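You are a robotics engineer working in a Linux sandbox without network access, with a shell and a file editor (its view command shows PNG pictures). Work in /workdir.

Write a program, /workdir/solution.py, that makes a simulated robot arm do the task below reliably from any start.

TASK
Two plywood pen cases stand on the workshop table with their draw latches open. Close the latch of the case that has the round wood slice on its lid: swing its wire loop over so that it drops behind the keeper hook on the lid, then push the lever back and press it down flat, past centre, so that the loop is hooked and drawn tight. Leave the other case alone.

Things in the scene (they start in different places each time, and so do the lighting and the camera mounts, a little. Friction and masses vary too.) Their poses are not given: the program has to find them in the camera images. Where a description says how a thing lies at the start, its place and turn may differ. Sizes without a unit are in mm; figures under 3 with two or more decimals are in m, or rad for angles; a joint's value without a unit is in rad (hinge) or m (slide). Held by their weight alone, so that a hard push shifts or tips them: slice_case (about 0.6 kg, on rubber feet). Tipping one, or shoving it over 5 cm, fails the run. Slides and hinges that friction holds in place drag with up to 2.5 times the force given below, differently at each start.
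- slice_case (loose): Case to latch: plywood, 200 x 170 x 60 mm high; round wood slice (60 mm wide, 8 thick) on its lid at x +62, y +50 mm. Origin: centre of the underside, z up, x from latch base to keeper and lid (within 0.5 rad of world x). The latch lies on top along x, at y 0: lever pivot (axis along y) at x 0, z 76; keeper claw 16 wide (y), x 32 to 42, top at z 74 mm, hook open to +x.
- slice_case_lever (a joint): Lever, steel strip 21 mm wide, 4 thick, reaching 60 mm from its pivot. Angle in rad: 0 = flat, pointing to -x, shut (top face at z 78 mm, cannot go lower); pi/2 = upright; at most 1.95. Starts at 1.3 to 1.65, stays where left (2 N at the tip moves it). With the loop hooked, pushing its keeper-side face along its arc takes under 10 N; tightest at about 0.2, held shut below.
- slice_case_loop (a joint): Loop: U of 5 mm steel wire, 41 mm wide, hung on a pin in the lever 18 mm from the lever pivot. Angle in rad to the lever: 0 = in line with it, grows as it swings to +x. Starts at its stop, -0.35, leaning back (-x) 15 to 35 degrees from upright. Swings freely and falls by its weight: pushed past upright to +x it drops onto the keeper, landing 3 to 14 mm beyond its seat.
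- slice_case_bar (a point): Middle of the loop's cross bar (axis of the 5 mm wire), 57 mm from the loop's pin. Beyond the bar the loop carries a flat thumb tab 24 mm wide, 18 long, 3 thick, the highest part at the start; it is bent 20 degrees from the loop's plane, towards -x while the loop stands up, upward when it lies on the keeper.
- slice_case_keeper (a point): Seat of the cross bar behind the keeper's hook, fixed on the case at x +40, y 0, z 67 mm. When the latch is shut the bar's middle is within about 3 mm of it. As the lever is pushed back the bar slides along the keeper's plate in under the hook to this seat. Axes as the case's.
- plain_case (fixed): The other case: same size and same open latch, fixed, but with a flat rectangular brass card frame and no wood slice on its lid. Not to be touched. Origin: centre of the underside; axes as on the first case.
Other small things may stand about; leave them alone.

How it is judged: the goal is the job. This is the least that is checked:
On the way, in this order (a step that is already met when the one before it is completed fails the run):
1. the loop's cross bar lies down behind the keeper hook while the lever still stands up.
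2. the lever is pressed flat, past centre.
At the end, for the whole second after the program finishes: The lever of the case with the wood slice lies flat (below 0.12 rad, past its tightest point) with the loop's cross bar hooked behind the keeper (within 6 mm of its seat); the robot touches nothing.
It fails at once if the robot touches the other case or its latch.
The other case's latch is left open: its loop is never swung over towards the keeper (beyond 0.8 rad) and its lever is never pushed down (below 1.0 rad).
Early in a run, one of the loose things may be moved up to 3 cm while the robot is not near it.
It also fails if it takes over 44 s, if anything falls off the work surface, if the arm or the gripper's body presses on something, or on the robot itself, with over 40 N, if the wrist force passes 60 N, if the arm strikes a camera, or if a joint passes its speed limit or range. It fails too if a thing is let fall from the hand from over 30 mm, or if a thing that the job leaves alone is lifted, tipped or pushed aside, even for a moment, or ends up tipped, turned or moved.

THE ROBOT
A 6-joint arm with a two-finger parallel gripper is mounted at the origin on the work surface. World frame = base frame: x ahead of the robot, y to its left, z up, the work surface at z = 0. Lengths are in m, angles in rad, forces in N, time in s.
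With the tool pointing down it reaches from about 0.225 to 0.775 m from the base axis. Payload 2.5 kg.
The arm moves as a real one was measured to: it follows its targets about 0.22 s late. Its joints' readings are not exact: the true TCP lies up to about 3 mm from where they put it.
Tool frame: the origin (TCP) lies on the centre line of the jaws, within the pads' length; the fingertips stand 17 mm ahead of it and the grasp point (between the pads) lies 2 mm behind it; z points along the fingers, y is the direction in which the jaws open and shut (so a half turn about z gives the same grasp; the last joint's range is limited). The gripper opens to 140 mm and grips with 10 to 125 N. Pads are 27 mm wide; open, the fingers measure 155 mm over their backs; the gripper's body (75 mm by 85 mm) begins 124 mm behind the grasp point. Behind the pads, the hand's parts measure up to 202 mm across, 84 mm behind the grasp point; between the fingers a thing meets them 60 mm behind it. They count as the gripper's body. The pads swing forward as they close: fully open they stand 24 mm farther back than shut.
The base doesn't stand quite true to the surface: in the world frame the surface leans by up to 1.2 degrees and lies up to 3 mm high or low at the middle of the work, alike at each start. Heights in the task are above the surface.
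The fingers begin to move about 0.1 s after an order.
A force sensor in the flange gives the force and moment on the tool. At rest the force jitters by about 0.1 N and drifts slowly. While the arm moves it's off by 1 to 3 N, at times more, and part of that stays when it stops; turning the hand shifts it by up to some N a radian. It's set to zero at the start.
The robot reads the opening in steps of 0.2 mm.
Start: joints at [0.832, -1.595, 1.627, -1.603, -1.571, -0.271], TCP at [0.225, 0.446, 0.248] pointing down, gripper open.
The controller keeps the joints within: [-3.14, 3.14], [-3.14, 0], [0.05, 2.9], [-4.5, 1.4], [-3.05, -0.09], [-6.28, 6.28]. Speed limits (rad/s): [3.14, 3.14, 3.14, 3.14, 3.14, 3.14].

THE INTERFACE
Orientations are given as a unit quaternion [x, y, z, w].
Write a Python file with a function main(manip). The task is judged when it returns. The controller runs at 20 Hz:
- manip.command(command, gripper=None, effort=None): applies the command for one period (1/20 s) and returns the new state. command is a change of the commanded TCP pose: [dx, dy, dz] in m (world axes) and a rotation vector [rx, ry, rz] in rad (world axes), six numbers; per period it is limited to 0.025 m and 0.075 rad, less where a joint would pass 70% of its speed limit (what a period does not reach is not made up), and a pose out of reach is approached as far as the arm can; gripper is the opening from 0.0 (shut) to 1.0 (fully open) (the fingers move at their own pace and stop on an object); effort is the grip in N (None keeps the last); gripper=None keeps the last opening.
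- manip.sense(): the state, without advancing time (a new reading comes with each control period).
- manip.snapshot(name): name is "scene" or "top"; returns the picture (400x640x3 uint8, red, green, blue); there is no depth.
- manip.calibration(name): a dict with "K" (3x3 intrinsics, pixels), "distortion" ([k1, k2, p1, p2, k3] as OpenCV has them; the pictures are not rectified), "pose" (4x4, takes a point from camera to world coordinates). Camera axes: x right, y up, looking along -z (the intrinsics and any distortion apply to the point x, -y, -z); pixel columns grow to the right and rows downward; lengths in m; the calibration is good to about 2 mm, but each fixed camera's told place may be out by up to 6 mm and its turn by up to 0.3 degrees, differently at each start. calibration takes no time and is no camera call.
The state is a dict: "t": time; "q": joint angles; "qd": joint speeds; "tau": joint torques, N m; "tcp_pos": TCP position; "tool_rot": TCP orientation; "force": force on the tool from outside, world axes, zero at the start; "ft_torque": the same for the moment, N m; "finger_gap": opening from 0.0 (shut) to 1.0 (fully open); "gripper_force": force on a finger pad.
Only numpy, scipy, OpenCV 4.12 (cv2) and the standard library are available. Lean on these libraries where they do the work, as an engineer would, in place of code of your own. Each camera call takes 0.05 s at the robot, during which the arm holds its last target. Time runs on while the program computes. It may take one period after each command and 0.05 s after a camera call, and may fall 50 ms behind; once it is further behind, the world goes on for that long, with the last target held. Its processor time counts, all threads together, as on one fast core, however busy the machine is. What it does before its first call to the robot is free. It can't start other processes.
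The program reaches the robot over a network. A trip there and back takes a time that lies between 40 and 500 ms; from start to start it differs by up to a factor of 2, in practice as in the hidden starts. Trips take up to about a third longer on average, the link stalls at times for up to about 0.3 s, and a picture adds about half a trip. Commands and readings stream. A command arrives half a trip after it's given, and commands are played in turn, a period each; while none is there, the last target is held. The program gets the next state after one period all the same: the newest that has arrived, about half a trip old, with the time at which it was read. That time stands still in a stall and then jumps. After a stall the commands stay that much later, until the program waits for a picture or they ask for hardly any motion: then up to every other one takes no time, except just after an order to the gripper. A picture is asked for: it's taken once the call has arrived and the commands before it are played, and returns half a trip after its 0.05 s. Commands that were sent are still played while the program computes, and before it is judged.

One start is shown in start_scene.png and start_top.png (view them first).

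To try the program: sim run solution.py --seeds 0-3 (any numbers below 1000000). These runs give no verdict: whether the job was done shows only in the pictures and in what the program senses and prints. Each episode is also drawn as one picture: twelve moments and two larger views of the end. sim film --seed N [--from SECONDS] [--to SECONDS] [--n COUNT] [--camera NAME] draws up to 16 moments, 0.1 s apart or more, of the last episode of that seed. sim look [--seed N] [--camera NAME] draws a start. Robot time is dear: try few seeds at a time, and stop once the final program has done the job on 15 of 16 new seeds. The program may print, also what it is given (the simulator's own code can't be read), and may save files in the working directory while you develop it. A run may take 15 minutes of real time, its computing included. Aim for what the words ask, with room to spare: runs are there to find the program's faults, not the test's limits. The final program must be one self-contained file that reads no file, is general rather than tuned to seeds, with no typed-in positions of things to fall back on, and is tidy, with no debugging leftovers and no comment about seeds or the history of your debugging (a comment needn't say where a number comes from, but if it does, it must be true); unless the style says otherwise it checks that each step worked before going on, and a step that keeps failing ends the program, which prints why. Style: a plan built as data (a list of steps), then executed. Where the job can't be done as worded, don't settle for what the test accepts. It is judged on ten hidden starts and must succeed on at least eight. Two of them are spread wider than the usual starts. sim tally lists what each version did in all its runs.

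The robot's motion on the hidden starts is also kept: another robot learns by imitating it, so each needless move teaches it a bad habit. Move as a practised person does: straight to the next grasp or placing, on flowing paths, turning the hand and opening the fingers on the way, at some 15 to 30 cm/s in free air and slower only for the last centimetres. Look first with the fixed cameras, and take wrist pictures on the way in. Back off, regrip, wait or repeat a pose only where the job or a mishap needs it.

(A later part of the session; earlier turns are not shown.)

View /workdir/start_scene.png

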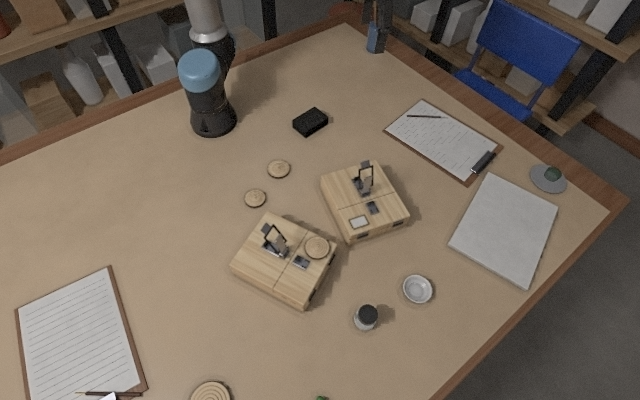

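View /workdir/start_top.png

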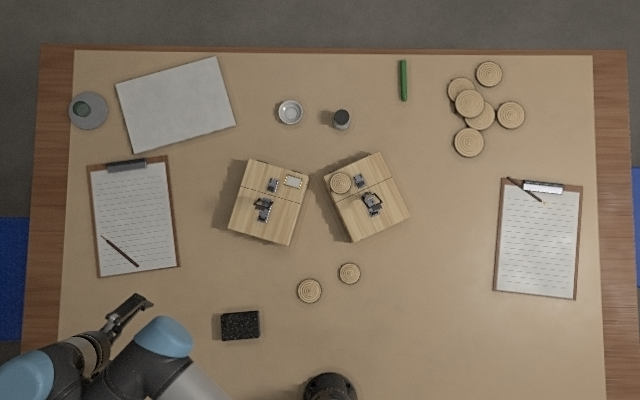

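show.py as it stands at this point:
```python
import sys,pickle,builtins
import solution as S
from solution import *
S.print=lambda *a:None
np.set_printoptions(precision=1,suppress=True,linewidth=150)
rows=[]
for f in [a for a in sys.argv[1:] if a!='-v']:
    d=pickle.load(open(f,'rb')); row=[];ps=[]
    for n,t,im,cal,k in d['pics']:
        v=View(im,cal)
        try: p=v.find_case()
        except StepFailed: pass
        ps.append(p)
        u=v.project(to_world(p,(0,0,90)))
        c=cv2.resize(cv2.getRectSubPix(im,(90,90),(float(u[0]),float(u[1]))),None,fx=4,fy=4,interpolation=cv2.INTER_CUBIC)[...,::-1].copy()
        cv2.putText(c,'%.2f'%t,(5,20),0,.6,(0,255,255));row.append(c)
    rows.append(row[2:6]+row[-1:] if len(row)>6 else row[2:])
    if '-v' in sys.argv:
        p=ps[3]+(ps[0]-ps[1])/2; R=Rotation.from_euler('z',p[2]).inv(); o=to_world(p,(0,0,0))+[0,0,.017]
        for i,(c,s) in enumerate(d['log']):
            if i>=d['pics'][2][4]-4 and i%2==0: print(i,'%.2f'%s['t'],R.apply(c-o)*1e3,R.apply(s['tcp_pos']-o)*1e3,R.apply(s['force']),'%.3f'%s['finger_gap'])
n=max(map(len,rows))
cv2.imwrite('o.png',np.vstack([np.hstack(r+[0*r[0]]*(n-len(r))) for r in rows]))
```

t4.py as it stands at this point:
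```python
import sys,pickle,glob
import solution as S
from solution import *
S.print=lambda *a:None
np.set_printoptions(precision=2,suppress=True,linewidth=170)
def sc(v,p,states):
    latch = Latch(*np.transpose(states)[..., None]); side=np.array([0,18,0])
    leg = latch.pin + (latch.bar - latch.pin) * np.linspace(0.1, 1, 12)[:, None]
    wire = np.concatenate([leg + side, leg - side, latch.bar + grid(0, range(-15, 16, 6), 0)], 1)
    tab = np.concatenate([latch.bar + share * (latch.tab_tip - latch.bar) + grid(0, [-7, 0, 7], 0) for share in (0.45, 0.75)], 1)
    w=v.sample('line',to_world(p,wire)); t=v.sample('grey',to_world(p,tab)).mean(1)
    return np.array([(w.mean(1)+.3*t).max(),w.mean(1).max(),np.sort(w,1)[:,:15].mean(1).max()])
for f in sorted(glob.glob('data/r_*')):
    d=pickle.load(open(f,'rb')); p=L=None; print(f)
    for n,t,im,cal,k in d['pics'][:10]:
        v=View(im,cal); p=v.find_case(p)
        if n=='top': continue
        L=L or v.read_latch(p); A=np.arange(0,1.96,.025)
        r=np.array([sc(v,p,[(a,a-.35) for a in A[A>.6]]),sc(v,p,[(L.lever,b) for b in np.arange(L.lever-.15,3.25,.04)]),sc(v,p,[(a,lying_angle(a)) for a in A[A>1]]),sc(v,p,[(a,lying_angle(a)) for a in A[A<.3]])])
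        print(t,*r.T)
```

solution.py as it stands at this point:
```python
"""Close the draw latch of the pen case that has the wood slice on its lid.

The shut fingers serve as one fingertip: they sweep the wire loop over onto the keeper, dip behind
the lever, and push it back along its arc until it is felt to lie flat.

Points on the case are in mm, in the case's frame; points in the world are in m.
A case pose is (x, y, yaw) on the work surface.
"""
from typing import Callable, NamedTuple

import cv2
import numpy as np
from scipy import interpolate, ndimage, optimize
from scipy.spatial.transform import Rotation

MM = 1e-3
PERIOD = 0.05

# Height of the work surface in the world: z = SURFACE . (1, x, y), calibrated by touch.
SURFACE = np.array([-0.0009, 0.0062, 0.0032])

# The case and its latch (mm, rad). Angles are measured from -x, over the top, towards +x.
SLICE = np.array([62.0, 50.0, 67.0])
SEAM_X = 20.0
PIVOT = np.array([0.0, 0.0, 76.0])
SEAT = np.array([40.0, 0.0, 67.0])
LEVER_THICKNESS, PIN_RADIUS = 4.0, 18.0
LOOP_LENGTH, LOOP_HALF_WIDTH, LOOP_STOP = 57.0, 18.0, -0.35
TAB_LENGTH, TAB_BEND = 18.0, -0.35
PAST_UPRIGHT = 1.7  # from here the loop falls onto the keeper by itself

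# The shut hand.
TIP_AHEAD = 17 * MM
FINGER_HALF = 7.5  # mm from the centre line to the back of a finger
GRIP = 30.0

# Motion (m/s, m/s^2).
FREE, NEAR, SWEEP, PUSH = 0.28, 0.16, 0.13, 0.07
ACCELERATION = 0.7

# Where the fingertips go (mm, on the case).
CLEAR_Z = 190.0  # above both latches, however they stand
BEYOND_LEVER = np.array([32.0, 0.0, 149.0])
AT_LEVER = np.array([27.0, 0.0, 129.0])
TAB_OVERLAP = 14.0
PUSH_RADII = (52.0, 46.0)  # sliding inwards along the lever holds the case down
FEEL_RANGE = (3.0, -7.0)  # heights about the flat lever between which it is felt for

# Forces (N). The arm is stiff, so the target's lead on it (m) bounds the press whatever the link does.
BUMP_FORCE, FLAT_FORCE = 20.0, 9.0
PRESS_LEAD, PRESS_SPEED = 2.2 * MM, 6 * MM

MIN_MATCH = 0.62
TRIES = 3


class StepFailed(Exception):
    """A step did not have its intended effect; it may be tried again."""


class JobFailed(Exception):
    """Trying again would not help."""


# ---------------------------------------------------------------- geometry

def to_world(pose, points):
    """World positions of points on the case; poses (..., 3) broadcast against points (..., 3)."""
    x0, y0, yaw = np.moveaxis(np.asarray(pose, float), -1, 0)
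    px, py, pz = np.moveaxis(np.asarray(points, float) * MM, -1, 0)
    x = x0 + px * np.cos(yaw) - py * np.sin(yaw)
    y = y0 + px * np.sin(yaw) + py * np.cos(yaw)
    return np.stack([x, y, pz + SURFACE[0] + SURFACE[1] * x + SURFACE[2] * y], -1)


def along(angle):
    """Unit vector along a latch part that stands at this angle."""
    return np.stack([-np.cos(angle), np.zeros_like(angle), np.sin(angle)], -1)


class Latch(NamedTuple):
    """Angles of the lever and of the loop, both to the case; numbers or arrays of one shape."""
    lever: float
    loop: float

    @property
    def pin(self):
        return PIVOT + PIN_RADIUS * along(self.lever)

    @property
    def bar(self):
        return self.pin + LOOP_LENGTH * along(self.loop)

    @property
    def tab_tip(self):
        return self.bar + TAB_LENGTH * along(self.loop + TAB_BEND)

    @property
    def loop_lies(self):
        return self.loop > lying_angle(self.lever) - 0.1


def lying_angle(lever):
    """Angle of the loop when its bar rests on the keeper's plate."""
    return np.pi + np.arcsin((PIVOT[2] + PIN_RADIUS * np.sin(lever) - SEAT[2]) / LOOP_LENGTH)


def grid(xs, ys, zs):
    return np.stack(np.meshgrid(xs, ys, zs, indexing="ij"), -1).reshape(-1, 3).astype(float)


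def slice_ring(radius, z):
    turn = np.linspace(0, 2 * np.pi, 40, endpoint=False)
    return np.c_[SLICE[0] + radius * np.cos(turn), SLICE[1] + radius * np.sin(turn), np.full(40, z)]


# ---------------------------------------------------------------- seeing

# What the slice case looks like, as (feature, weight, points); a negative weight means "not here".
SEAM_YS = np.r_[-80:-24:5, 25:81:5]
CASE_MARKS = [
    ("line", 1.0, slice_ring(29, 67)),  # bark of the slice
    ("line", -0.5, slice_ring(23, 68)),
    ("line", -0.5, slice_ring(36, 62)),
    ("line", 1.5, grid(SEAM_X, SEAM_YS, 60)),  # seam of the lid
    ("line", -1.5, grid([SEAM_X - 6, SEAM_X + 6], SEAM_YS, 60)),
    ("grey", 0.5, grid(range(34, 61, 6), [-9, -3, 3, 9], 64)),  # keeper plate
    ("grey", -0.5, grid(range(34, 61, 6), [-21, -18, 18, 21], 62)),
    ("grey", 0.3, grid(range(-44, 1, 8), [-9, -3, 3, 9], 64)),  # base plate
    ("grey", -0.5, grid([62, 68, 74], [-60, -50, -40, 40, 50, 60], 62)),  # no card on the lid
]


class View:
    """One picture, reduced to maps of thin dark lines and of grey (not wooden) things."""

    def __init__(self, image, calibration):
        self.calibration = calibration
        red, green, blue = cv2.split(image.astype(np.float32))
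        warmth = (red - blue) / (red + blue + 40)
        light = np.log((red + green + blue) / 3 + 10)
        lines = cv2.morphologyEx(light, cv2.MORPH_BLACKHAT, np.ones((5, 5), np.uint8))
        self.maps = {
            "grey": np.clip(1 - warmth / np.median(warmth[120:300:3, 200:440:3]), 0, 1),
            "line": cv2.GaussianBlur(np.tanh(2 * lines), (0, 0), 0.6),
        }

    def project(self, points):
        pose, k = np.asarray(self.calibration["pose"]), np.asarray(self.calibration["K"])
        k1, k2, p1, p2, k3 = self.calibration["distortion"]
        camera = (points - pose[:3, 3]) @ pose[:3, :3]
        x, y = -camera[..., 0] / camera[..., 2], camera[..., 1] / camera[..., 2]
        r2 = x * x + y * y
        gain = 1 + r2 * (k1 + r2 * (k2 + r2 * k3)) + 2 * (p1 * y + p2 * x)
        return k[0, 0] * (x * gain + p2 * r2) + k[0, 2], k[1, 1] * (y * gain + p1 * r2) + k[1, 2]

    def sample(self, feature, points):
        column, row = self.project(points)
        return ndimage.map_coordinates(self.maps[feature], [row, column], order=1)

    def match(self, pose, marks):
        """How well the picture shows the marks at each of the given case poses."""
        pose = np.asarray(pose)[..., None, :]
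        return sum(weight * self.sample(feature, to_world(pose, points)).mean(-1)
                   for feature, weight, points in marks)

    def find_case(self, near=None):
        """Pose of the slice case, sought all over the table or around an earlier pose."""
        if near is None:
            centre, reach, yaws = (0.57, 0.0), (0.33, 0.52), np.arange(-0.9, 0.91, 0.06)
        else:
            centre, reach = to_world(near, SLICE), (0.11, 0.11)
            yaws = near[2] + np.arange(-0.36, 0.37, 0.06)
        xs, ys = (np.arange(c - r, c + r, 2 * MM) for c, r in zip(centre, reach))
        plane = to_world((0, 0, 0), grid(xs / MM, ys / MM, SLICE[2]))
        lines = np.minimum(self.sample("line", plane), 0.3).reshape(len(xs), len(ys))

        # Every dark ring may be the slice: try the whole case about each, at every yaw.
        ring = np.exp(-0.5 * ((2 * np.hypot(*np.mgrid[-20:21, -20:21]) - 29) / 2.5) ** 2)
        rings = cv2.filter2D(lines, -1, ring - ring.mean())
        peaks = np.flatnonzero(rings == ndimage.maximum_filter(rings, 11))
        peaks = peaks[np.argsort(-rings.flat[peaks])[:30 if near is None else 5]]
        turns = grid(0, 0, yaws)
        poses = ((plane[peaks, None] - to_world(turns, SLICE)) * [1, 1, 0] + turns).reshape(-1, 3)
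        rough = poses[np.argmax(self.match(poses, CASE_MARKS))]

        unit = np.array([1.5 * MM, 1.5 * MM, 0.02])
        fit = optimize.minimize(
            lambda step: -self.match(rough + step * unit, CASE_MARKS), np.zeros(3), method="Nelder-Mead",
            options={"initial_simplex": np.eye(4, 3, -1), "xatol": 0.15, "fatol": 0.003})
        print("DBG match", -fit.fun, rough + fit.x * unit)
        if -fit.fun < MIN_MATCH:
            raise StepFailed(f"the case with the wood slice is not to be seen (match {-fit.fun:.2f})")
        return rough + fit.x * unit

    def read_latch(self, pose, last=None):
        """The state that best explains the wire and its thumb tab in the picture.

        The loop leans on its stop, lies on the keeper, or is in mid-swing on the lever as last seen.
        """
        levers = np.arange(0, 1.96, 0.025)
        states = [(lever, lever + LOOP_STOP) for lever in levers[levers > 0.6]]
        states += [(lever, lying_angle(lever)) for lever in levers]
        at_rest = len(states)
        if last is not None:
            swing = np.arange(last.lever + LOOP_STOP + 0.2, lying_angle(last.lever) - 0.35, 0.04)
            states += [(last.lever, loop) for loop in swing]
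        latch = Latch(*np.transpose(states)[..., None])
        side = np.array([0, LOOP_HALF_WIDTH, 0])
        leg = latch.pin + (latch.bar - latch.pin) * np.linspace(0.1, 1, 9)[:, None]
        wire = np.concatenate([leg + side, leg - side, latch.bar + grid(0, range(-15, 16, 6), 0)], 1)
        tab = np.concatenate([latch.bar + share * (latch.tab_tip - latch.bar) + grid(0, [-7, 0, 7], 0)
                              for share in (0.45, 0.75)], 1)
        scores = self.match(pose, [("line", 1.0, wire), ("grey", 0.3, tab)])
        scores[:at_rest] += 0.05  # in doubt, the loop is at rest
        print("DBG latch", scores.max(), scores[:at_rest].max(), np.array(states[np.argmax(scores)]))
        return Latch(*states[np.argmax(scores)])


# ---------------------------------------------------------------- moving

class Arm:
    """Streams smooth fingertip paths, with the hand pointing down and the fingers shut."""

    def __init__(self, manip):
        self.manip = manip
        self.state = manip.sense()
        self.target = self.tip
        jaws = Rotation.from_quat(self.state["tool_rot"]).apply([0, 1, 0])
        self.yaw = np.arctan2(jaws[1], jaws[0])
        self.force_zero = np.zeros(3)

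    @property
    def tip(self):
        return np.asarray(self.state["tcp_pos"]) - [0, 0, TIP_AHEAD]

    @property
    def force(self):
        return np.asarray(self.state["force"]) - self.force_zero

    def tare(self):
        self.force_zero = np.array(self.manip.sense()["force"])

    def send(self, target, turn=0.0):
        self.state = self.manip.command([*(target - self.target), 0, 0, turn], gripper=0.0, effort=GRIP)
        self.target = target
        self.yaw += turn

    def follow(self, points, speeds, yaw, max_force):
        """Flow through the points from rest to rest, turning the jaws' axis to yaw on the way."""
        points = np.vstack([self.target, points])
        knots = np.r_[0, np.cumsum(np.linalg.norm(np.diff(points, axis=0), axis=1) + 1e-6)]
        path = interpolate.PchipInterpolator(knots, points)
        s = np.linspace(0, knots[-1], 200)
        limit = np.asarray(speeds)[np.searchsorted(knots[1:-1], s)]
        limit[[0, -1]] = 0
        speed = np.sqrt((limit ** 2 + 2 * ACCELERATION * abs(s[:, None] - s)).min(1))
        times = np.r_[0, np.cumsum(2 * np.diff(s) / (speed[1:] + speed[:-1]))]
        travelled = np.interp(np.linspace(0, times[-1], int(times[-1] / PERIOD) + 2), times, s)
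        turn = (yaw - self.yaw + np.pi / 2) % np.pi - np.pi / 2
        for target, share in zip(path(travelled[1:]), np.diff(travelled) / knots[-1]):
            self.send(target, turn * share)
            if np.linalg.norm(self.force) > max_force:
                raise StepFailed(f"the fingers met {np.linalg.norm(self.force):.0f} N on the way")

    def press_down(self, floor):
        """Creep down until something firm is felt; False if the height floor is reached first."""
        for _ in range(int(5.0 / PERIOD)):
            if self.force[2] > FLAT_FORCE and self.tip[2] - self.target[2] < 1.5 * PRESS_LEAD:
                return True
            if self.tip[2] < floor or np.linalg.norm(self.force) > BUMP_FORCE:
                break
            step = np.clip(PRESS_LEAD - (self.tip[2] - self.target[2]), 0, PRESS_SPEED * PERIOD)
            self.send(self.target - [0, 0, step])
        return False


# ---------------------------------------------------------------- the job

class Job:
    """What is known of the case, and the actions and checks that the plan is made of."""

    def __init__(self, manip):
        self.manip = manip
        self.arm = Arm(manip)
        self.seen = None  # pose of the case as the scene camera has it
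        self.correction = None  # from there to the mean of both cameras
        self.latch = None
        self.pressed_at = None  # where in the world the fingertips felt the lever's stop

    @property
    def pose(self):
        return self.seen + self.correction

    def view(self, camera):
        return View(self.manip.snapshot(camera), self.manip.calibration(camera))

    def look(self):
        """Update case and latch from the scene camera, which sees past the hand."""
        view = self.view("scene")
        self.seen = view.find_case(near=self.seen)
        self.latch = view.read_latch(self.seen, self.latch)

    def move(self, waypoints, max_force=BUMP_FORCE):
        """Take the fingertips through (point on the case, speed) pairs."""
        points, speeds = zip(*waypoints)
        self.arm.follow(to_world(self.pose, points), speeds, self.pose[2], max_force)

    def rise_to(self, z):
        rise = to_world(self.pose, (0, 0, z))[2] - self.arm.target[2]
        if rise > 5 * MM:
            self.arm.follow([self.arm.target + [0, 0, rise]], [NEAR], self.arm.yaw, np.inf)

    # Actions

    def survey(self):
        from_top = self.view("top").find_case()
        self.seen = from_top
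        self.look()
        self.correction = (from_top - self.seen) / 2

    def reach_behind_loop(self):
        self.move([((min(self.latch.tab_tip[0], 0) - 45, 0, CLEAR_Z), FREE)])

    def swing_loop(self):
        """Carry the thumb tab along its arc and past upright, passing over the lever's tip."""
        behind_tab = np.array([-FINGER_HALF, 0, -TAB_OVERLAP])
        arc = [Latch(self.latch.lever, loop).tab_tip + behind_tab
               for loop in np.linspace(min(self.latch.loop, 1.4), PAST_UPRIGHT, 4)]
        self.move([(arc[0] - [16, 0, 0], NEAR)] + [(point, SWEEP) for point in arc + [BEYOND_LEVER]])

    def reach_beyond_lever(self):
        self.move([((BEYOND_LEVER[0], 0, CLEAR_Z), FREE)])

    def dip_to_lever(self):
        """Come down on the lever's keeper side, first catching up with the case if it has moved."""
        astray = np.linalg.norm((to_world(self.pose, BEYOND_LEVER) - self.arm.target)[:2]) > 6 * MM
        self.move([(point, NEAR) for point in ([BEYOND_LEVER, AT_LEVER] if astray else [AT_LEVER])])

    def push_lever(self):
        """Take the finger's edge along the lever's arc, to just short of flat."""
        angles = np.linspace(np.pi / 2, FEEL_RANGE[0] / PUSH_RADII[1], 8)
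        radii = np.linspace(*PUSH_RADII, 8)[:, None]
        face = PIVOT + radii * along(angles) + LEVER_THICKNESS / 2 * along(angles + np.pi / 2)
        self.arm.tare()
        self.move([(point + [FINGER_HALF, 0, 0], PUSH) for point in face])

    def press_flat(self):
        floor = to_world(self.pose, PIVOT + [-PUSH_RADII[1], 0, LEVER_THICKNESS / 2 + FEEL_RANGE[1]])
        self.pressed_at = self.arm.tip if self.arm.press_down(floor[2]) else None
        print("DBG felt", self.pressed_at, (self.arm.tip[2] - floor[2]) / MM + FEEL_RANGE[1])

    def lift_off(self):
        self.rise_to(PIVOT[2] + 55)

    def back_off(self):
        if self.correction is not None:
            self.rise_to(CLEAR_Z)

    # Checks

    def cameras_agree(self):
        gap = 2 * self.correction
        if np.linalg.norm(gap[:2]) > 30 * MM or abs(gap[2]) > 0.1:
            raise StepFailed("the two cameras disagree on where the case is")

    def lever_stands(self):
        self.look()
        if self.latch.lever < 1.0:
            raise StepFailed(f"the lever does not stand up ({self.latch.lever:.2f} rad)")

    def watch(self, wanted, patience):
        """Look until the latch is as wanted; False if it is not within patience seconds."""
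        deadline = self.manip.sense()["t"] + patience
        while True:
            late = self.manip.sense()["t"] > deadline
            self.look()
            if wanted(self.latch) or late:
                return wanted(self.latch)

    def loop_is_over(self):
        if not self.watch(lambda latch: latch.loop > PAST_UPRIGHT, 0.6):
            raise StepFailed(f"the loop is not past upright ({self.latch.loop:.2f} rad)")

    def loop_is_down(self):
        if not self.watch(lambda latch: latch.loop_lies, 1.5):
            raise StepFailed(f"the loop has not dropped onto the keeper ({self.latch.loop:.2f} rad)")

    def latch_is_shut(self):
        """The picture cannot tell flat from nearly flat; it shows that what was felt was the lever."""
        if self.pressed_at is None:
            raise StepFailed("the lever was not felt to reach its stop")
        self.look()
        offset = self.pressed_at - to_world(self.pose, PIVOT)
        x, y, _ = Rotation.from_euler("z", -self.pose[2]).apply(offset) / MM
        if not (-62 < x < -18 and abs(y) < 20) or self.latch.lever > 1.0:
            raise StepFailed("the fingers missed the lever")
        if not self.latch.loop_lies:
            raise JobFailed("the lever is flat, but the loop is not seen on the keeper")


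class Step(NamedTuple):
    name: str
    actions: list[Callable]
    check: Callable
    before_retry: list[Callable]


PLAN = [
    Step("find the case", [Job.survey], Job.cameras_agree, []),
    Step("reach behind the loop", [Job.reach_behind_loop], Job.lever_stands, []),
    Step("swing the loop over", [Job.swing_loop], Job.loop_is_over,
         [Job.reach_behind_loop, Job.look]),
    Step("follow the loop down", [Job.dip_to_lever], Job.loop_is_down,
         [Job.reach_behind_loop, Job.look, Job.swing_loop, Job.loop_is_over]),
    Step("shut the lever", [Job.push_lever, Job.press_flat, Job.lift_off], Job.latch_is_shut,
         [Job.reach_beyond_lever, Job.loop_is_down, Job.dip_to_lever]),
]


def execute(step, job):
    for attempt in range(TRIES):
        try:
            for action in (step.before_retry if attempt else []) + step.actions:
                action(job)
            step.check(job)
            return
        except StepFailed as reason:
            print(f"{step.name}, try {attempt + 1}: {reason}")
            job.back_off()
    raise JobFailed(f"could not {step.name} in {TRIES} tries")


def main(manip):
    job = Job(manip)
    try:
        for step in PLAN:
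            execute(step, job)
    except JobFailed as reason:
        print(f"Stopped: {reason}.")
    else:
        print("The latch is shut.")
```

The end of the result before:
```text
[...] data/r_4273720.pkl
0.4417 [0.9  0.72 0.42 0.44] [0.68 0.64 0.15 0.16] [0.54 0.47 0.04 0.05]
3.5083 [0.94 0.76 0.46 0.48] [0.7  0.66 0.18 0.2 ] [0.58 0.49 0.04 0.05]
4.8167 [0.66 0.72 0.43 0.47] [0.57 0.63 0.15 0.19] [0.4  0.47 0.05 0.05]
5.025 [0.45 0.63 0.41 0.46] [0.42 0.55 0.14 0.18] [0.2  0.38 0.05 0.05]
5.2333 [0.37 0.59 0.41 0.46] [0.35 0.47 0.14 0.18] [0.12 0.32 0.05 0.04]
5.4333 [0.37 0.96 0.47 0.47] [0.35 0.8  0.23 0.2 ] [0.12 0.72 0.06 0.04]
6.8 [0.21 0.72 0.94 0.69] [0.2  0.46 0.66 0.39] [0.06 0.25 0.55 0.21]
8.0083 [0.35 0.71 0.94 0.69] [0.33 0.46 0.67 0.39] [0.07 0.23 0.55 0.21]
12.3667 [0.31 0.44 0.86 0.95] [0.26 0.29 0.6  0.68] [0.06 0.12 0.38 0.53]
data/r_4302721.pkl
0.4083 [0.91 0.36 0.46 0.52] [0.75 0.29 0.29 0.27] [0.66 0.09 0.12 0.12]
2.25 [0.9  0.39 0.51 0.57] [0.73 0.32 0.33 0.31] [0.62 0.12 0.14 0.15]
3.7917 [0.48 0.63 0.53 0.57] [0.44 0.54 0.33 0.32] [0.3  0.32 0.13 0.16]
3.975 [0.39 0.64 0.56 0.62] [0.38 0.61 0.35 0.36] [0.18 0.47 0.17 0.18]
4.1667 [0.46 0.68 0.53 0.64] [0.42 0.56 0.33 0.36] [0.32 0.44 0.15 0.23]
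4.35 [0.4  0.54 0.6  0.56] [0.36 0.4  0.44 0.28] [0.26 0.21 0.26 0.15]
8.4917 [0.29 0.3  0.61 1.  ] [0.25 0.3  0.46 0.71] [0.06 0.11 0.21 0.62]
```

```bash
cd /workdir; python3 - <<'E'
s=open('solution.py').read()
i=s.index("        tab = np.concatenate");j=s.index("        scores[:at_rest] +=")
s=s[:i]+'        scores = self.sample("line", to_world(pose, wire)).mean(-1)\n'+s[j:]
s=s.replace("+= 0.05  # in","+= 0.04  # in").replace("the wire and its thumb tab in","the loop's wire in")
open('solution.py','w').write(s)
E
cat > go.sh <<'E'
cat solution.py log_tail.py > dev.py; sim run dev.py --seeds $1 | tee run.txt; cat run.txt >> all.txt; python3 show.py $(grep -o 'data/r_.*pkl' run.txt)
E
sed -i 's/row\[2:6\]+row\[-1:\] if len(row)>6/row[2:5]+row[-2:] if len(row)>7/' show.py; bash go.sh 100-103
```

View /workdir/o.png

```text
seed 100: ran (9.75 s, 0.11 s of it while the program computed)
  peaks (forces smoothed over 0.04 s; joint_speed as a share of its limit): {'wrist_N': 21.2, 'joint_speed': 0.2}
  printed:
    DBG match 0.8828496932983398 [ 0.5522  0.0885 -0.4533]
    DBG match 0.9597277641296387 [ 0.5576  0.0987 -0.4663]
    DBG latch 0.7689297 0.7689297 [1.35 1.  ]
    DBG match 1.0879018306732178 [ 0.5576  0.0988 -0.4645]
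    DBG latch 0.7815719 0.7815719 [1.35 1.  ]
    DBG match 1.0809645652770996 [ 0.5681  0.1176 -0.4648]
    DBG latch 0.48446083 0.31246972 [1.35 2.  ]
    DBG match 1.1057381629943848 [ 0.5682  0.1177 -0.4643]
    DBG latch 0.5960005 0.5960005 [1.275  3.6196]
    DBG felt [0.5312 0.1298 0.0808] 0.06646760496593096
    DBG match 1.1933351755142212 [ 0.5682  0.1177 -0.4643]
    DBG latch 0.66906464 0.66906464 [0.275  3.3877]
    The latch is shut.
    data/r_4209065.pkl
seed 101: ran (10.64 s, 0.1 s of it while the program computed)
  peaks (forces smoothed over 0.04 s; joint_speed as a share of its limit): {'wrist_N': 25.9, 'joint_speed': 0.34}
  printed:
    DBG match 1.1711095571517944 [ 0.4909 -0.1622  0.0926]
    DBG match 1.114376187324524 [ 0.4941 -0.16    0.0894]
    DBG latch 0.8202779 0.8202779 [1.375 1.025]
    DBG match 1.103827953338623 [ 0.4941 -0.1604  0.0896]
    DBG latch 0.79135615 0.79135615 [1.375 1.025]
    DBG match 1.0615824460983276 [ 0.4703 -0.1588  0.089 ]
    DBG latch 0.657384 0.44373432 [1.375 2.465]
    DBG match 1.040366768836975 [ 0.4704 -0.1587  0.0903]
    DBG latch 0.5198947 0.5198947 [1.225 3.614]
    DBG felt [ 0.4307 -0.1636  0.0792] 0.04540215325824537
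    DBG match 1.2216949462890625 [ 0.4703 -0.1586  0.0884]
    DBG latch 0.6844207 0.6844207 [0.3    3.3955]
    The latch is shut.
    data/r_4089234.pkl
seed 102: ran (9.07 s, 0.08 s of it while the program computed)
  peaks (forces smoothed over 0.04 s; joint_speed as a share of its limit): {'wrist_N': 23.44, 'joint_speed': 0.26}
  printed:
    DBG match 1.0721964836120605 [ 0.5177  0.1879 -0.2005]
    DBG match 0.9971898794174194 [ 0.509   0.1823 -0.204 ]
    DBG latch 0.73400617 0.73400617 [1.4  1.05]
    DBG match 0.9739106297492981 [ 0.4863  0.179  -0.2044]
    DBG latch 0.72180134 0.72180134 [1.375 1.025]
    DBG match 0.9636565446853638 [ 0.4863  0.179  -0.2068]
    DBG latch 0.58228964 0.35164902 [1.375 2.065]
    DBG match 0.9767406582832336 [ 0.4864  0.179  -0.2051]
    DBG latch 0.43158937 0.43158937 [1.325  3.6243]
    DBG felt [0.4532 0.1897 0.0805] 0.05319806188787979
    DBG match 1.0232560634613037 [ 0.4866  0.1804 -0.2136]
    DBG latch 0.7160111 0.7160111 [0.15   3.3481]
    The latch is shut.
    data/r_4035468.pkl
seed 103: ran (16.52 s, 0.1 s of it while the program computed)
  peaks (forces smoothed over 0.04 s; joint_speed as a share of its limit): {'wrist_N': 21.19, 'joint_speed': 0.38}
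  printed:
    DBG match 0.9916854500770569 [ 0.4694 -0.3096  0.3638]
    DBG match 1.1011461019515991 [ 0.47   -0.3286  0.3622]
    DBG latch 0.7867919 0.7867919 [1.475 1.125]
    DBG match 1.011184573173523 [ 0.4565 -0.3385  0.361 ]
    DBG latch 0.874316 0.874316 [1.45 1.1 ]
    DBG match 1.0403257608413696 [ 0.4565 -0.3385  0.361 ]
    DBG latch 0.72039324 0.52823365 [1.45 2.06]
    DBG match 1.0368406772613525 [ 0.4559 -0.3364  0.3549]
    DBG latch 0.7650808 0.7650808 [1.05   3.5881]
    DBG felt [ 0.4197 -0.3408  0.0786] 0.04577701766721809
    DBG match 1.1875349283218384 [ 0.4564 -0.3383  0.3572]
    DBG latch 0.6721645 0.60646504 [1.05 2.14]
    shut the lever, try 1: the fingers missed the lever
    DBG match 1.197252869606018 [ 0.4564 -0.3384  0.3588]
    DBG latch 0.66882545 0.59936035 [1.05 2.14]
    DBG match 1.1759893894195557 [ 0.4564 -0.3384  0.3588]
    DBG latch 0.66851014 0.6071225 [1.05 2.14]
    DBG match 1.1720631122589111 [ 0.4564 -0.3384  0.3588]
    DBG latch 0.6644096 0.6038258 [1.05 2.14]
    DBG match 1.1744285821914673 [ 0.4564 -0.3384  0.3588]
    DBG latch 0.6609745 0.5996293 [1.05 2.14]
    DBG match 1.1707295179367065 [ 0.4564 -0.3384  0.3588]
    DBG latch 0.67341155 0.6029633 [1.05 2.14]
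    DBG match 1.1778634786605835 [ 0.4564 -0.3384  0.3588]
    DBG latch 0.6612585 0.60612607 [1.05 2.14]
    DBG match 1.1709935665130615 [ 0.4564 -0.3384  0.3588]
    DBG latch 0.6647556 0.60224235 [1.05 2.14]
    DBG match 1.176967978477478 [ 0.4564 -0.3385  0.3595]
    DBG latch 0.6713492 0.59720886 [1.05 2.14]
    shut the lever, try 2: the loop has not dropped onto the keeper (2.14 rad)
    DBG match 1.1686466932296753 [ 0.4564 -0.3385  0.3595]
    DBG latch 0.6613378 0.59276557 [1.05 2.14]
    DBG match 1.1735713481903076 [ 0.4564 -0.3385  0.3595]
    DBG latch 0.6800244 0.59832585 [1.05 2.14]
    DBG match 1.1605639457702637 [ 0.4564 -0.3385  0.3595]
    DBG latch 0.66323465 0.5963293 [1.05 2.14]
    DBG match 1.175872564315796 [ 0.4564 -0.3385  0.3595]
    DBG latch 0.6743676 0.5965872 [1.05 2.14]
    DBG match 1.1748366355895996 [ 0.4564 -0.3385  0.3595]
    DBG latch 0.6682632 0.5979194 [1.05 2.14]
    DBG match 1.1605422496795654 [ 0.4564 -0.3385  0.3595]
    DBG latch 0.66041535 0.5902536 [1.05 2.14]
    DBG match 1.174654245376587 [ 0.4564 -0.3385  0.3595]
    DBG latch 0.66904444 0.5945567 [1.05 2.14]
    DBG match 1.1712238788604736 [ 0.4564 -0.3385  0.3595]
    DBG latch 0.6719758 0.5975738 [1.05 2.14]
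    shut the lever, try 3: the loop has not dropped onto the keeper (2.14 rad)
    Stopped: could not shut the lever in 3 tries.
    data/r_4144984.pkl
seed 100 drawn, picture: /workdir/pics/film_14_100.png
seed 101 drawn, picture: /workdir/pics/film_14_101.png
seed 102 drawn, picture: /workdir/pics/film_14_102.png
seed 103 drawn, picture: /workdir/pics/film_14_103.png
4 run
```

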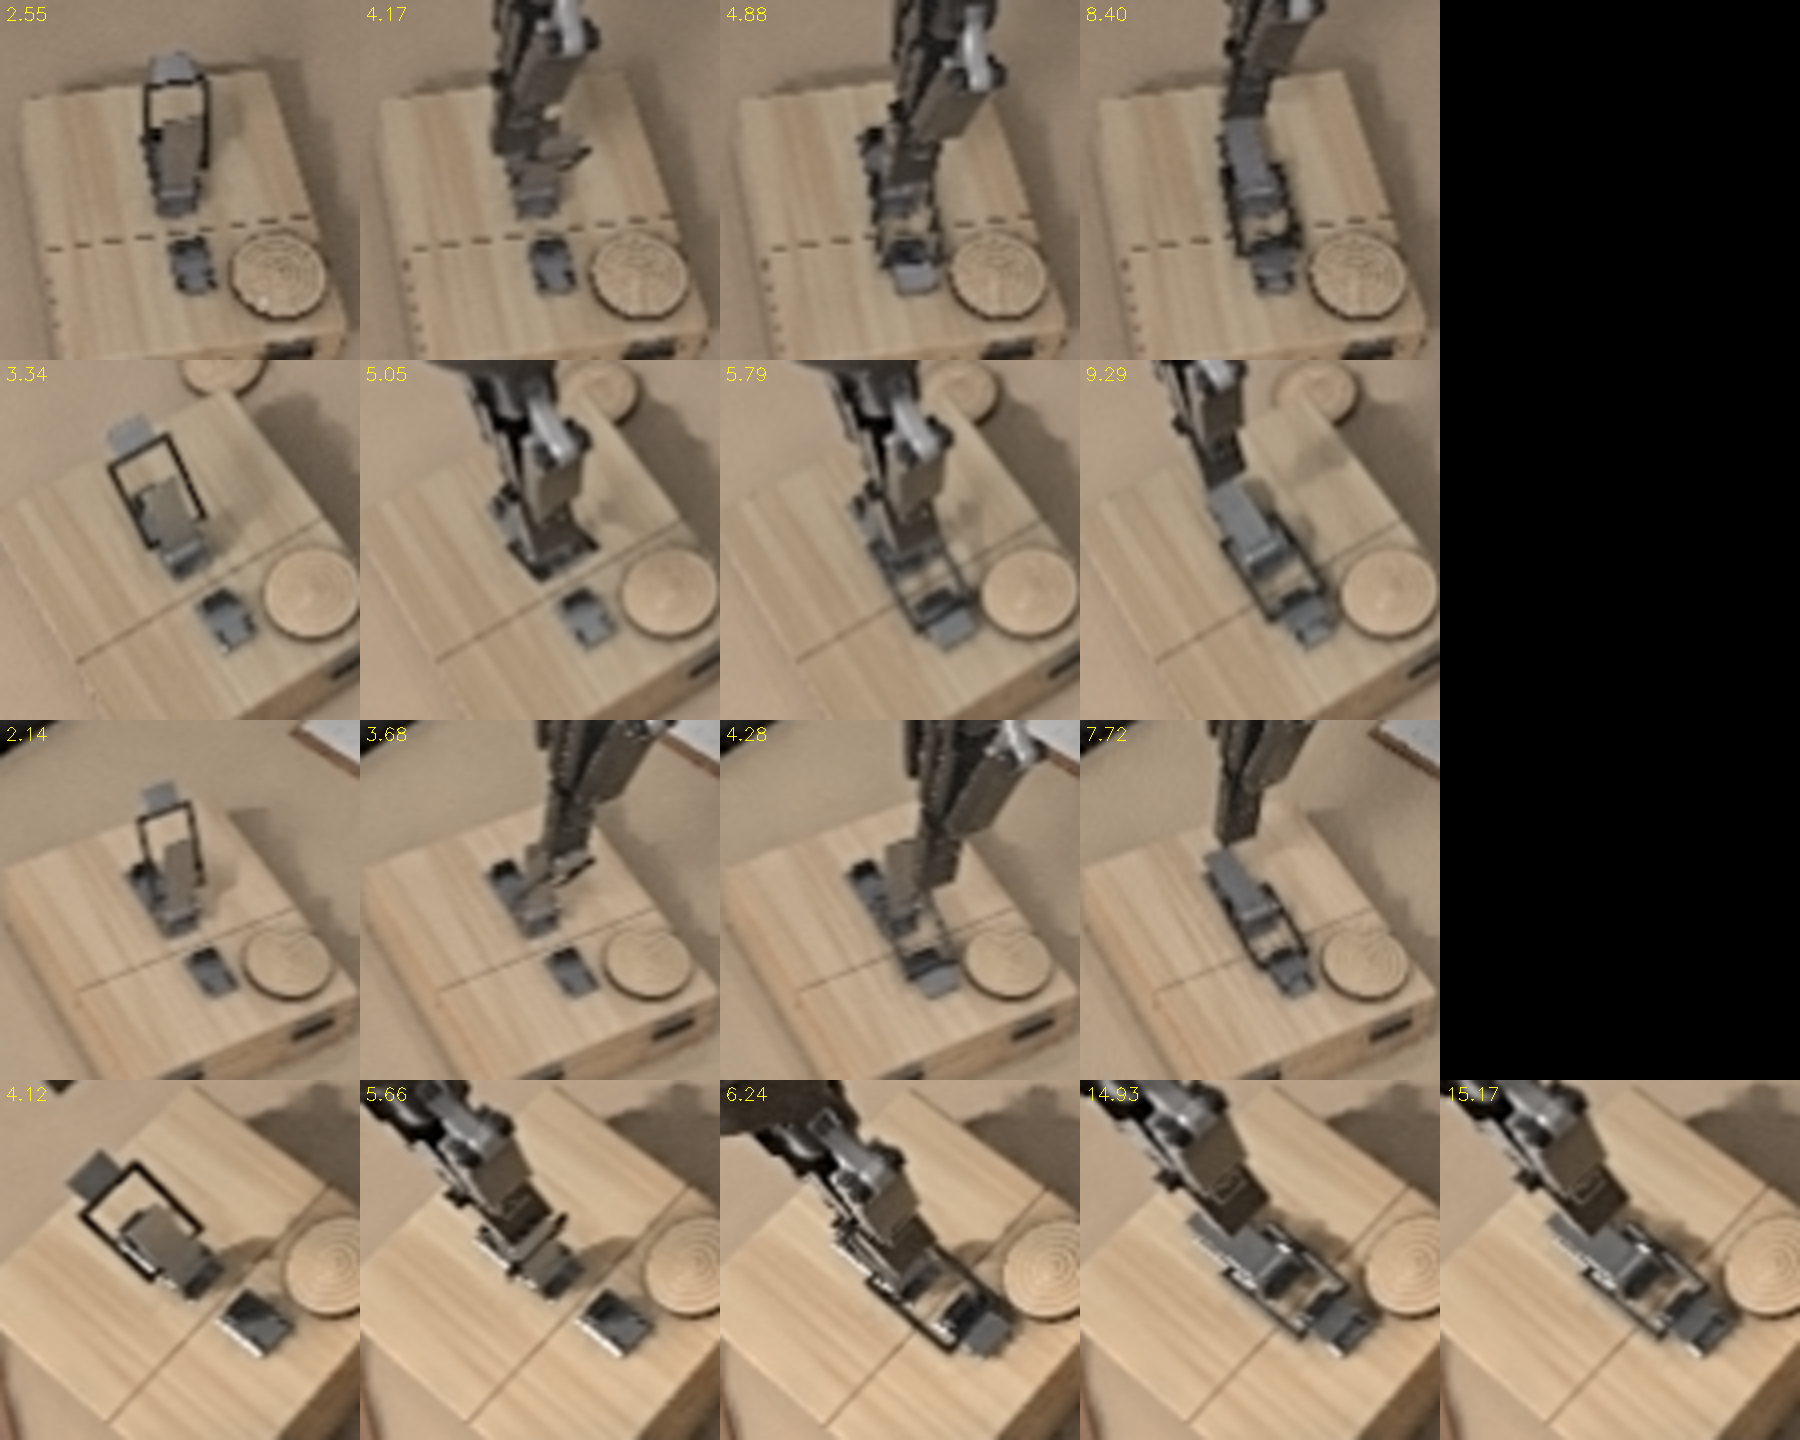

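```bash
cd /workdir; python3 - <<'E'
s=open('solution.py').read()
def rep(a,b):
    global s
    assert s.count(a)==1,a
    s=s.replace(a,b)
rep("pose, last=None):","pose, swinging_from=None):")
rep("The loop leans on its stop, lies on the keeper, or is in mid-swing on the lever as last seen.","The loop leans on its stop or lies on the keeper, or else has swung on from the state given.")
rep('''        if last is not None:
            swing = np.arange(last.lever + LOOP_STOP + 0.2, lying_angle(last.lever) - 0.35, 0.04)
            states += [(last.lever, loop) for loop in swing]
''','''        if swinging_from is not None:
            lever, start = swinging_from
            states += [(lever, loop) for loop in np.arange(start + 0.2, lying_angle(lever) - 0.35, 0.04)]
''')
rep("def look(self):","def look(self, swinging=False):")
rep("self.seen, self.latch)","self.seen, self.latch if swinging else None)")
rep("            self.look()\n            if wanted","            self.look(swinging=True)\n            if wanted")
rep("> 30 * MM or","> 40 * MM or")
rep("2.2 * MM, 6 * MM","2 * MM, 5 * MM")
rep("(3.0, -7.0)","(2.5, -7.0)")
open('solution.py','w').write(s)
E
cat > inj.py <<'E'

def _miss(f,d):
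    n=[0]
    def g(job):
        n[0]+=1; c=job.correction
        if n[0]==1:
            y=job.pose[2]; job.correction=c+[d[0]*np.cos(y)-d[1]*np.sin(y),d[0]*np.sin(y)+d[1]*np.cos(y),0]
        try: f(job)
        finally: job.correction=c
    return g
PLAN[2].actions[0]=_miss(Job.swing_loop,(0,-.042))
PLAN[3].actions[0]=_miss(Job.dip_to_lever,(0,.028))
PLAN[4].actions[0]=_miss(Job.push_lever,(0,.028))
E
cat solution.py inj.py log_tail.py > dev_inj.py; sim run dev_inj.py --seeds 102 | tee run.txt; python3 show.py -v $(grep -o 'data/r_.*pkl' run.txt) | awk 'NR%2' | tail -n +25
```

View /workdir/o.png

```text
seed 102: ran (19.9 s, 0.08 s of it while the program computed)
  peaks (forces smoothed over 0.04 s; joint_speed as a share of its limit): {'wrist_N': 20.36, 'joint_speed': 0.26}
  printed:
    DBG match 1.0721964836120605 [ 0.5177  0.1879 -0.2005]
    DBG match 0.9971898794174194 [ 0.509   0.1823 -0.204 ]
    DBG latch 0.73400617 0.73400617 [1.4  1.05]
    DBG match 0.9739106297492981 [ 0.4863  0.179  -0.2044]
    DBG latch 0.72180134 0.72180134 [1.375 1.025]
    DBG match 0.968682587146759 [ 0.4863  0.179  -0.2044]
    DBG latch 0.48717368 0.48717368 [1.4  1.05]
    DBG match 0.9122031927108765 [ 0.4863  0.1788 -0.2037]
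    DBG latch 0.42748582 0.42748582 [1.4  1.05]
    DBG match 0.8974869847297668 [ 0.4864  0.1789 -0.2058]
    DBG latch 0.4199924 0.4199924 [1.475 1.125]
    DBG match 0.9026334881782532 [ 0.4864  0.1789 -0.2058]
    DBG latch 0.42849672 0.42849672 [1.55 1.2 ]
    swing the loop over, try 1: the loop is not past upright (1.20 rad)
    DBG match 0.9809346795082092 [ 0.4864  0.1789 -0.2058]
    DBG latch 0.7219267 0.7219267 [1.375 1.025]
    DBG match 0.9741874933242798 [ 0.4864  0.1789 -0.2058]
    DBG latch 0.5697585 0.3339073 [1.375 2.065]
    DBG match 0.9618114233016968 [ 0.4866  0.1796 -0.2081]
    DBG latch 0.42467177 0.42467177 [1.275  3.6196]
    DBG felt None -7.0492277460756725
    shut the lever, try 1: the lever was not felt to reach its stop
    DBG match 0.9761016368865967 [ 0.4864  0.179  -0.2045]
    DBG latch 0.42071941 0.42071941 [1.325  3.6243]
    DBG felt [0.4532 0.1898 0.0806] 0.08859334587276457
    DBG match 1.0166916847229004 [ 0.4865  0.1804 -0.2125]
    DBG latch 0.72522956 0.72522956 [0.15   3.3481]
    The latch is shut.
    data/r_4035468.pkl
seed 102 drawn, picture: /workdir/pics/film_15_102.png
1 run
124 8.05 [ 27.4  28.1 130.4] [ 32.3  17.8 149. ] [ 0.4  0.2 -0.6] -0.000
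128 8.44 [ 20.4  28.3 129. ] [ 27.6  27.7 131.3] [ 0.3 -0.1  0.1] -0.000
132 8.64 [  6.8  28.7 127.9] [ 24.1  28.1 129.4] [ 0.7 -0.1  0.6] -0.000
136 8.84 [ -6.5  28.7 124.9] [ 13.5  28.5 128.5] [0.1 0.2 0.1] -0.000
140 9.04 [-18.4  28.7 118.3] [  0.6  28.7 126.5] [ 0.4 -0.1  0.2] -0.000
144 9.24 [-28.1  28.8 108.8] [-11.9  28.8 121.6] [ 0.5 -0.8 -0.3] -0.000
148 9.44 [-34.8  28.8  97. ] [-22.7  28.8 113.7] [ 0.5  0.5 -0.3] -0.000
152 9.64 [-37.9  28.8  83.8] [-30.9  28.8 103.1] [0.  0.2 1.2] -0.000
156 9.84 [-38.1  28.8  80.4] [-35.9  28.8  90.8] [-0.2  0.3  0.5] -0.000
160 10.04 [-38.1  28.8  80.4] [-37.7  28.8  82.7] [-0.6  0.4 -0.1] -0.000
164 10.24 [-38.1  28.8  79.7] [-38.   28.8  80.8] [0.  0.1 0.1] -0.000
168 10.44 [-38.1  28.8  78.7] [-38.1  28.8  80.1] [-0.1  0.5  0.1] -0.000
172 10.64 [-38.1  28.8  77.7] [-38.1  28.8  79.2] [-0.2  0.1  0.7] -0.000
176 10.84 [-38.1  28.8  76.7] [-38.1  28.8  78.2] [0.  0.1 0.3] -0.000
180 11.04 [-38.1  28.8  75.7] [-38.1  28.8  77.2] [0.1 0.3 0.5] -0.000
184 11.24 [-38.1  28.8  74.7] [-38.1  28.8  76.2] [0.3 0.3 0.7] -0.000
188 11.44 [-38.1  28.8  73.7] [-38.1  28.8  75.2] [0.4 0.3 0.4] -0.000
192 11.64 [-38.1  28.8  72.7] [-38.1  28.8  74.2] [-0.   0.4  0.5] -0.000
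196 11.84 [-38.1  28.8  71.7] [-38.1  28.8  73.2] [-0.   0.3  0.3] -0.000
200 12.04 [-38.1  28.8  70.7] [-38.1  28.8  72.2] [-0.4  0.   0.3] -0.000
204 12.24 [-38.1  28.8  69.7] [-38.1  28.8  71.2] [-0.  -0.4  0.1] -0.000
208 12.44 [-38.1  28.8  72.3] [-38.1  28.8  70.2] [-0.4 -0.   0.1] -0.000
212 12.64 [-38.1  28.8  96.3] [-38.2  28.8  70.8] [ 0.   0.2 -0.2] -0.000
216 12.84 [-38.1  28.8 124. ] [-38.1  28.8  84.6] [ 0.  -0.5 -0.6] -0.000
220 13.03 [-38.1  28.8 131.9] [-37.8  28.9 108.9] [ 0.3  0.1 -0.4] -0.000
224 13.24 [-38.1  28.8 152.5] [-37.9  28.9 126.6] [-0.9  0.2  0.1] -0.000
228 13.44 [-38.1  28.8 182.2] [-38.1  28.8 141.5] [ 0.6 -0.5 -0.9] -0.000
232 13.64 [-37.4  28.5 190. ] [-37.7  28.9 167.3] [-0.3 -0.3  0.1] -0.000
236 13.84 [-20.2  21.6 190. ] [-37.4  28.7 184.7] [-0.6 -0.1 -0.2] -0.000
240 14.03 [ 14.2   7.8 190.1] [-29.1  25.4 189.1] [-0.7  0.1 -0.1] -0.000
244 14.24 [ 31.4   0.9 190.2] [ -2.4  14.9 190.1] [0.7 0.6 0.7] -0.000
248 14.62 [ 31.6   0.5 183.2] [ 29.8   1.6 190.1] [ 0.3 -0.1  0.1] -0.000
252 14.82 [ 29.3   0.3 155.9] [ 31.6   0.8 187. ] [ 0.2 -0.1  1.2] -0.000
256 15.03 [ 27.3   0.2 132.2] [ 30.6   0.6 169. ] [0.3 0.4 0.1] -0.000
260 15.22 [ 23.7   0.1 129.1] [ 28.5   0.3 144.3] [-0.4 -0.  -0.1] -0.000
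264 15.43 [ 10.1   0.1 128.1] [ 25.9   0.2 132.2] [0.7 0.  0.3] -0.000
268 15.62 [ -3.3   0.1 125.9] [ 16.5   0.2 129.1] [ 1.2  0.5 -0.2] -0.000
272 15.82 [-15.7   0.1 120.2] [  3.8   0.2 127.2] [ 1.3  0.  -0.6] -0.000
276 16.02 [-26.1   0.1 111.3] [ -8.4   0.2 123.5] [ 2.4 -0.   4.4] -0.000
280 16.23 [-33.6   0.1 100. ] [-19.9   0.3 116.3] [ 0.5 -0.3  4.8] -0.000
284 16.43 [-37.6   0.1  87. ] [-29.    0.3 106.3] [-0.3 -0.   5.5] 0.000
288 16.62 [-38.3   0.1  80.3] [-35.1   0.3  94.1] [-2.  -0.2  5.6] 0.000
292 16.82 [-38.3   0.1  80.3] [-37.8   0.3  83.8] [-2.4  0.4  3.1] 0.000
296 17.02 [-38.3   0.1  79.8] [-38.3   0.3  81. ] [-1.5  0.6  2.3] 0.000
300 17.23 [-38.3   0.1  78.8] [-38.3   0.3  80.3] [-1.8  0.9  3. ] 0.000
304 17.43 [-38.3   0.1  77.8] [-38.4   0.3  79.4] [-1.9  1.3  2.6] 0.000
308 17.62 [-38.3   0.1  76.8] [-38.4   0.3  78.4] [-1.4  1.2  2.7] 0.000
312 17.82 [-38.3   0.1  76.8] [-38.3   0.3  77.7] [-5.7 -0.7 12.1] -0.000
316 18.02 [-38.3   0.1  95.9] [-38.3   0.4  77.6] [-6.2 -1.1 11.8] -0.000
320 18.23 [-38.3   0.1 123.8] [-38.3   0.1  86.6] [ 0.1  0.6 -0.7] -0.000
```

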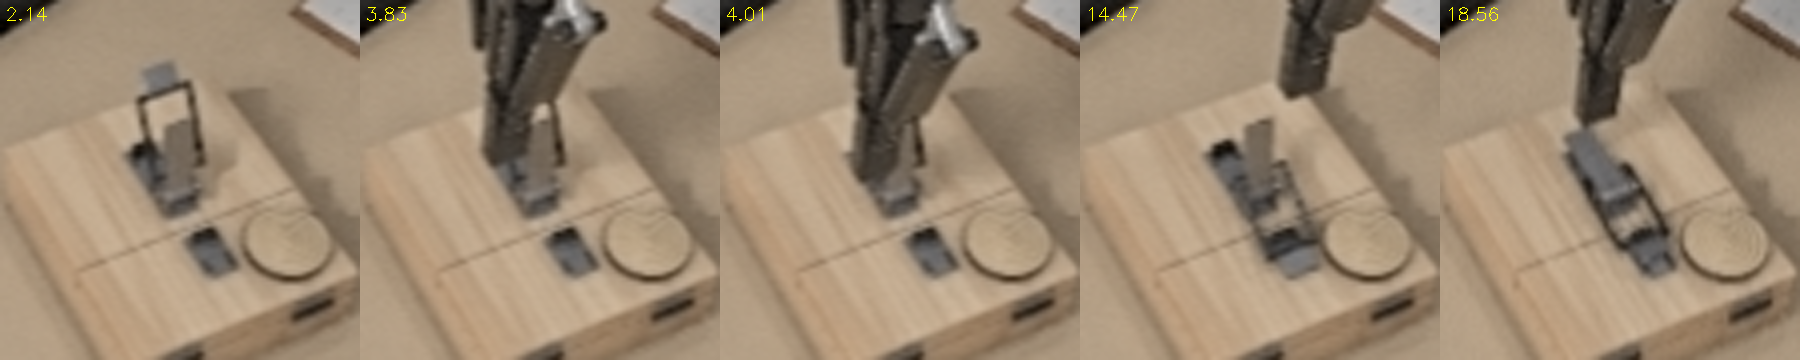

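```bash
cd /workdir; python3 - <<'E'
s=open('t4.py').read()
s=s.replace("    return np.array([(w.mean(1)+.3*t).max(),w.mean(1).max(),np.sort(w,1)[:,:15].mean(1).max()])",
"""    o=v.sample('line',to_world(p,np.concatenate([leg+side*1.45,leg-side*1.45],1))).mean(1)
    return np.array([w.mean(1).max(),np.sort(w,1)[:,:15].mean(1).max(),(w.mean(1)-o).max(),(np.sqrt(w).mean(1)**2).max()])""").replace("print(t,*r.T)","print('%.2f'%t,*r.T) if k else 0").replace("[:10]","[:8]")
s=s.replace("sorted(glob.glob('data/r_*'))","['data/r_%d.pkl'%i for i in (4209065,4089234,4035468,4144984,4302721)]").replace("[:8]","[:11 if '4035' in f else 8]")
open('t5.py','w').write(s)
E
python3 t5.py
```

```text
data/r_4209065.pkl
2.55 [0.75 0.56 0.12 0.14] [0.69 0.42 0.04 0.04] [0.71 0.52 0.04 0.09] [0.74 0.52 0.09 0.11]
4.17 [0.27 0.48 0.17 0.16] [0.11 0.29 0.04 0.04] [0.19 0.38 0.09 0.11] [0.22 0.45 0.12 0.12]
4.88 [0.45 0.45 0.56 0.37] [0.2  0.29 0.39 0.21] [0.27 0.37 0.5  0.29] [0.39 0.42 0.54 0.34]
8.40 [0.26 0.37 0.52 0.65] [0.06 0.15 0.25 0.51] [0.22 0.25 0.48 0.62] [0.2  0.31 0.45 0.63]
data/r_4089234.pkl
3.34 [0.76 0.63 0.12 0.18] [0.7  0.48 0.03 0.03] [0.71 0.58 0.04 0.12] [0.76 0.58 0.09 0.12]
5.05 [0.4  0.66 0.17 0.2 ] [0.17 0.52 0.05 0.04] [0.31 0.59 0.   0.01] [0.35 0.64 0.13 0.15]
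5.79 [0.39 0.5  0.47 0.35] [0.16 0.34 0.32 0.2 ] [0.31 0.45 0.42 0.28] [0.34 0.47 0.45 0.33]
9.29 [0.23 0.5  0.53 0.64] [0.05 0.41 0.36 0.54] [0.19 0.44 0.46 0.58] [0.17 0.5  0.49 0.64]
data/r_4035468.pkl
2.14 [0.69 0.39 0.18 0.2 ] [0.6  0.19 0.04 0.07] [0.56 0.21 0.11 0.14] [0.68 0.35 0.13 0.15]
3.83 [0.45 0.29 0.17 0.19] [0.21 0.15 0.04 0.07] [0.36 0.16 0.11 0.13] [0.4  0.26 0.13 0.15]
4.01 [0.39 0.35 0.18 0.21] [0.2  0.15 0.04 0.07] [0.32 0.27 0.11 0.15] [0.36 0.31 0.13 0.16]
4.28 [0.38 0.39 0.17 0.21] [0.19 0.18 0.05 0.08] [0.29 0.3  0.11 0.16] [0.35 0.35 0.13 0.17]
4.47 [0.39 0.4  0.18 0.23] [0.19 0.18 0.05 0.08] [0.3  0.3  0.11 0.18] [0.35 0.36 0.14 0.19]
6.01 [0.69 0.39 0.18 0.2 ] [0.61 0.19 0.04 0.08] [0.57 0.22 0.11 0.14] [0.68 0.34 0.13 0.16]
7.55 [0.29 0.57 0.18 0.2 ] [0.14 0.45 0.05 0.07] [0.05 0.28 0.11 0.13] [0.25 0.56 0.14 0.16]
8.29 [0.13 0.3  0.37 0.23] [0.04 0.18 0.26 0.11] [0.04 0.19 0.33 0.08] [0.09 0.27 0.36 0.2 ]
14.47 [0.14 0.31 0.37 0.21] [0.04 0.2  0.26 0.1 ] [0.04 0.19 0.32 0.03] [0.09 0.29 0.36 0.19]
data/r_4144984.pkl
4.12 [0.83 0.77 0.16 0.16] [0.79 0.66 0.06 0.04] [0.82 0.73 0.07 0.09] [0.83 0.75 0.12 0.12]
5.66 [0.48 0.71 0.14 0.15] [0.23 0.58 0.06 0.04] [0.43 0.67 0.05 0.06] [0.42 0.7  0.1  0.11]
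6.24 [0.36 0.61 0.73 0.71] [0.13 0.43 0.6  0.56] [0.29 0.52 0.66 0.65] [0.31 0.59 0.72 0.69]
9.98 [0.39 0.67 0.47 0.55] [0.14 0.55 0.31 0.42] [0.35 0.63 0.36 0.45] [0.33 0.64 0.43 0.54]
11.49 [0.39 0.67 0.48 0.54] [0.15 0.54 0.32 0.4 ] [0.35 0.62 0.38 0.44] [0.34 0.64 0.44 0.53]
11.73 [0.46 0.67 0.48 0.55] [0.23 0.55 0.32 0.41] [0.42 0.63 0.38 0.45] [0.42 0.64 0.45 0.54]
data/r_4302721.pkl
2.25 [0.73 0.32 0.33 0.31] [0.62 0.12 0.14 0.15] [0.58 0.09 0.09 0.19] [0.71 0.26 0.29 0.28]
3.79 [0.44 0.54 0.33 0.32] [0.3  0.32 0.13 0.16] [0.1  0.12 0.1  0.17] [0.42 0.51 0.28 0.29]
3.98 [0.38 0.61 0.35 0.36] [0.18 0.47 0.17 0.18] [0.16 0.34 0.08 0.18] [0.32 0.6  0.31 0.32]
4.17 [0.42 0.56 0.33 0.36] [0.32 0.44 0.15 0.23] [0.17 0.27 0.09 0.22] [0.41 0.55 0.29 0.34]
4.35 [0.36 0.4  0.44 0.28] [0.26 0.21 0.26 0.15] [0.14 0.13 0.23 0.1 ] [0.35 0.37 0.4  0.25]
8.49 [0.25 0.3  0.46 0.71] [0.06 0.11 0.21 0.62] [0.09 0.08 0.17 0.59] [0.19 0.25 0.39 0.71]
```

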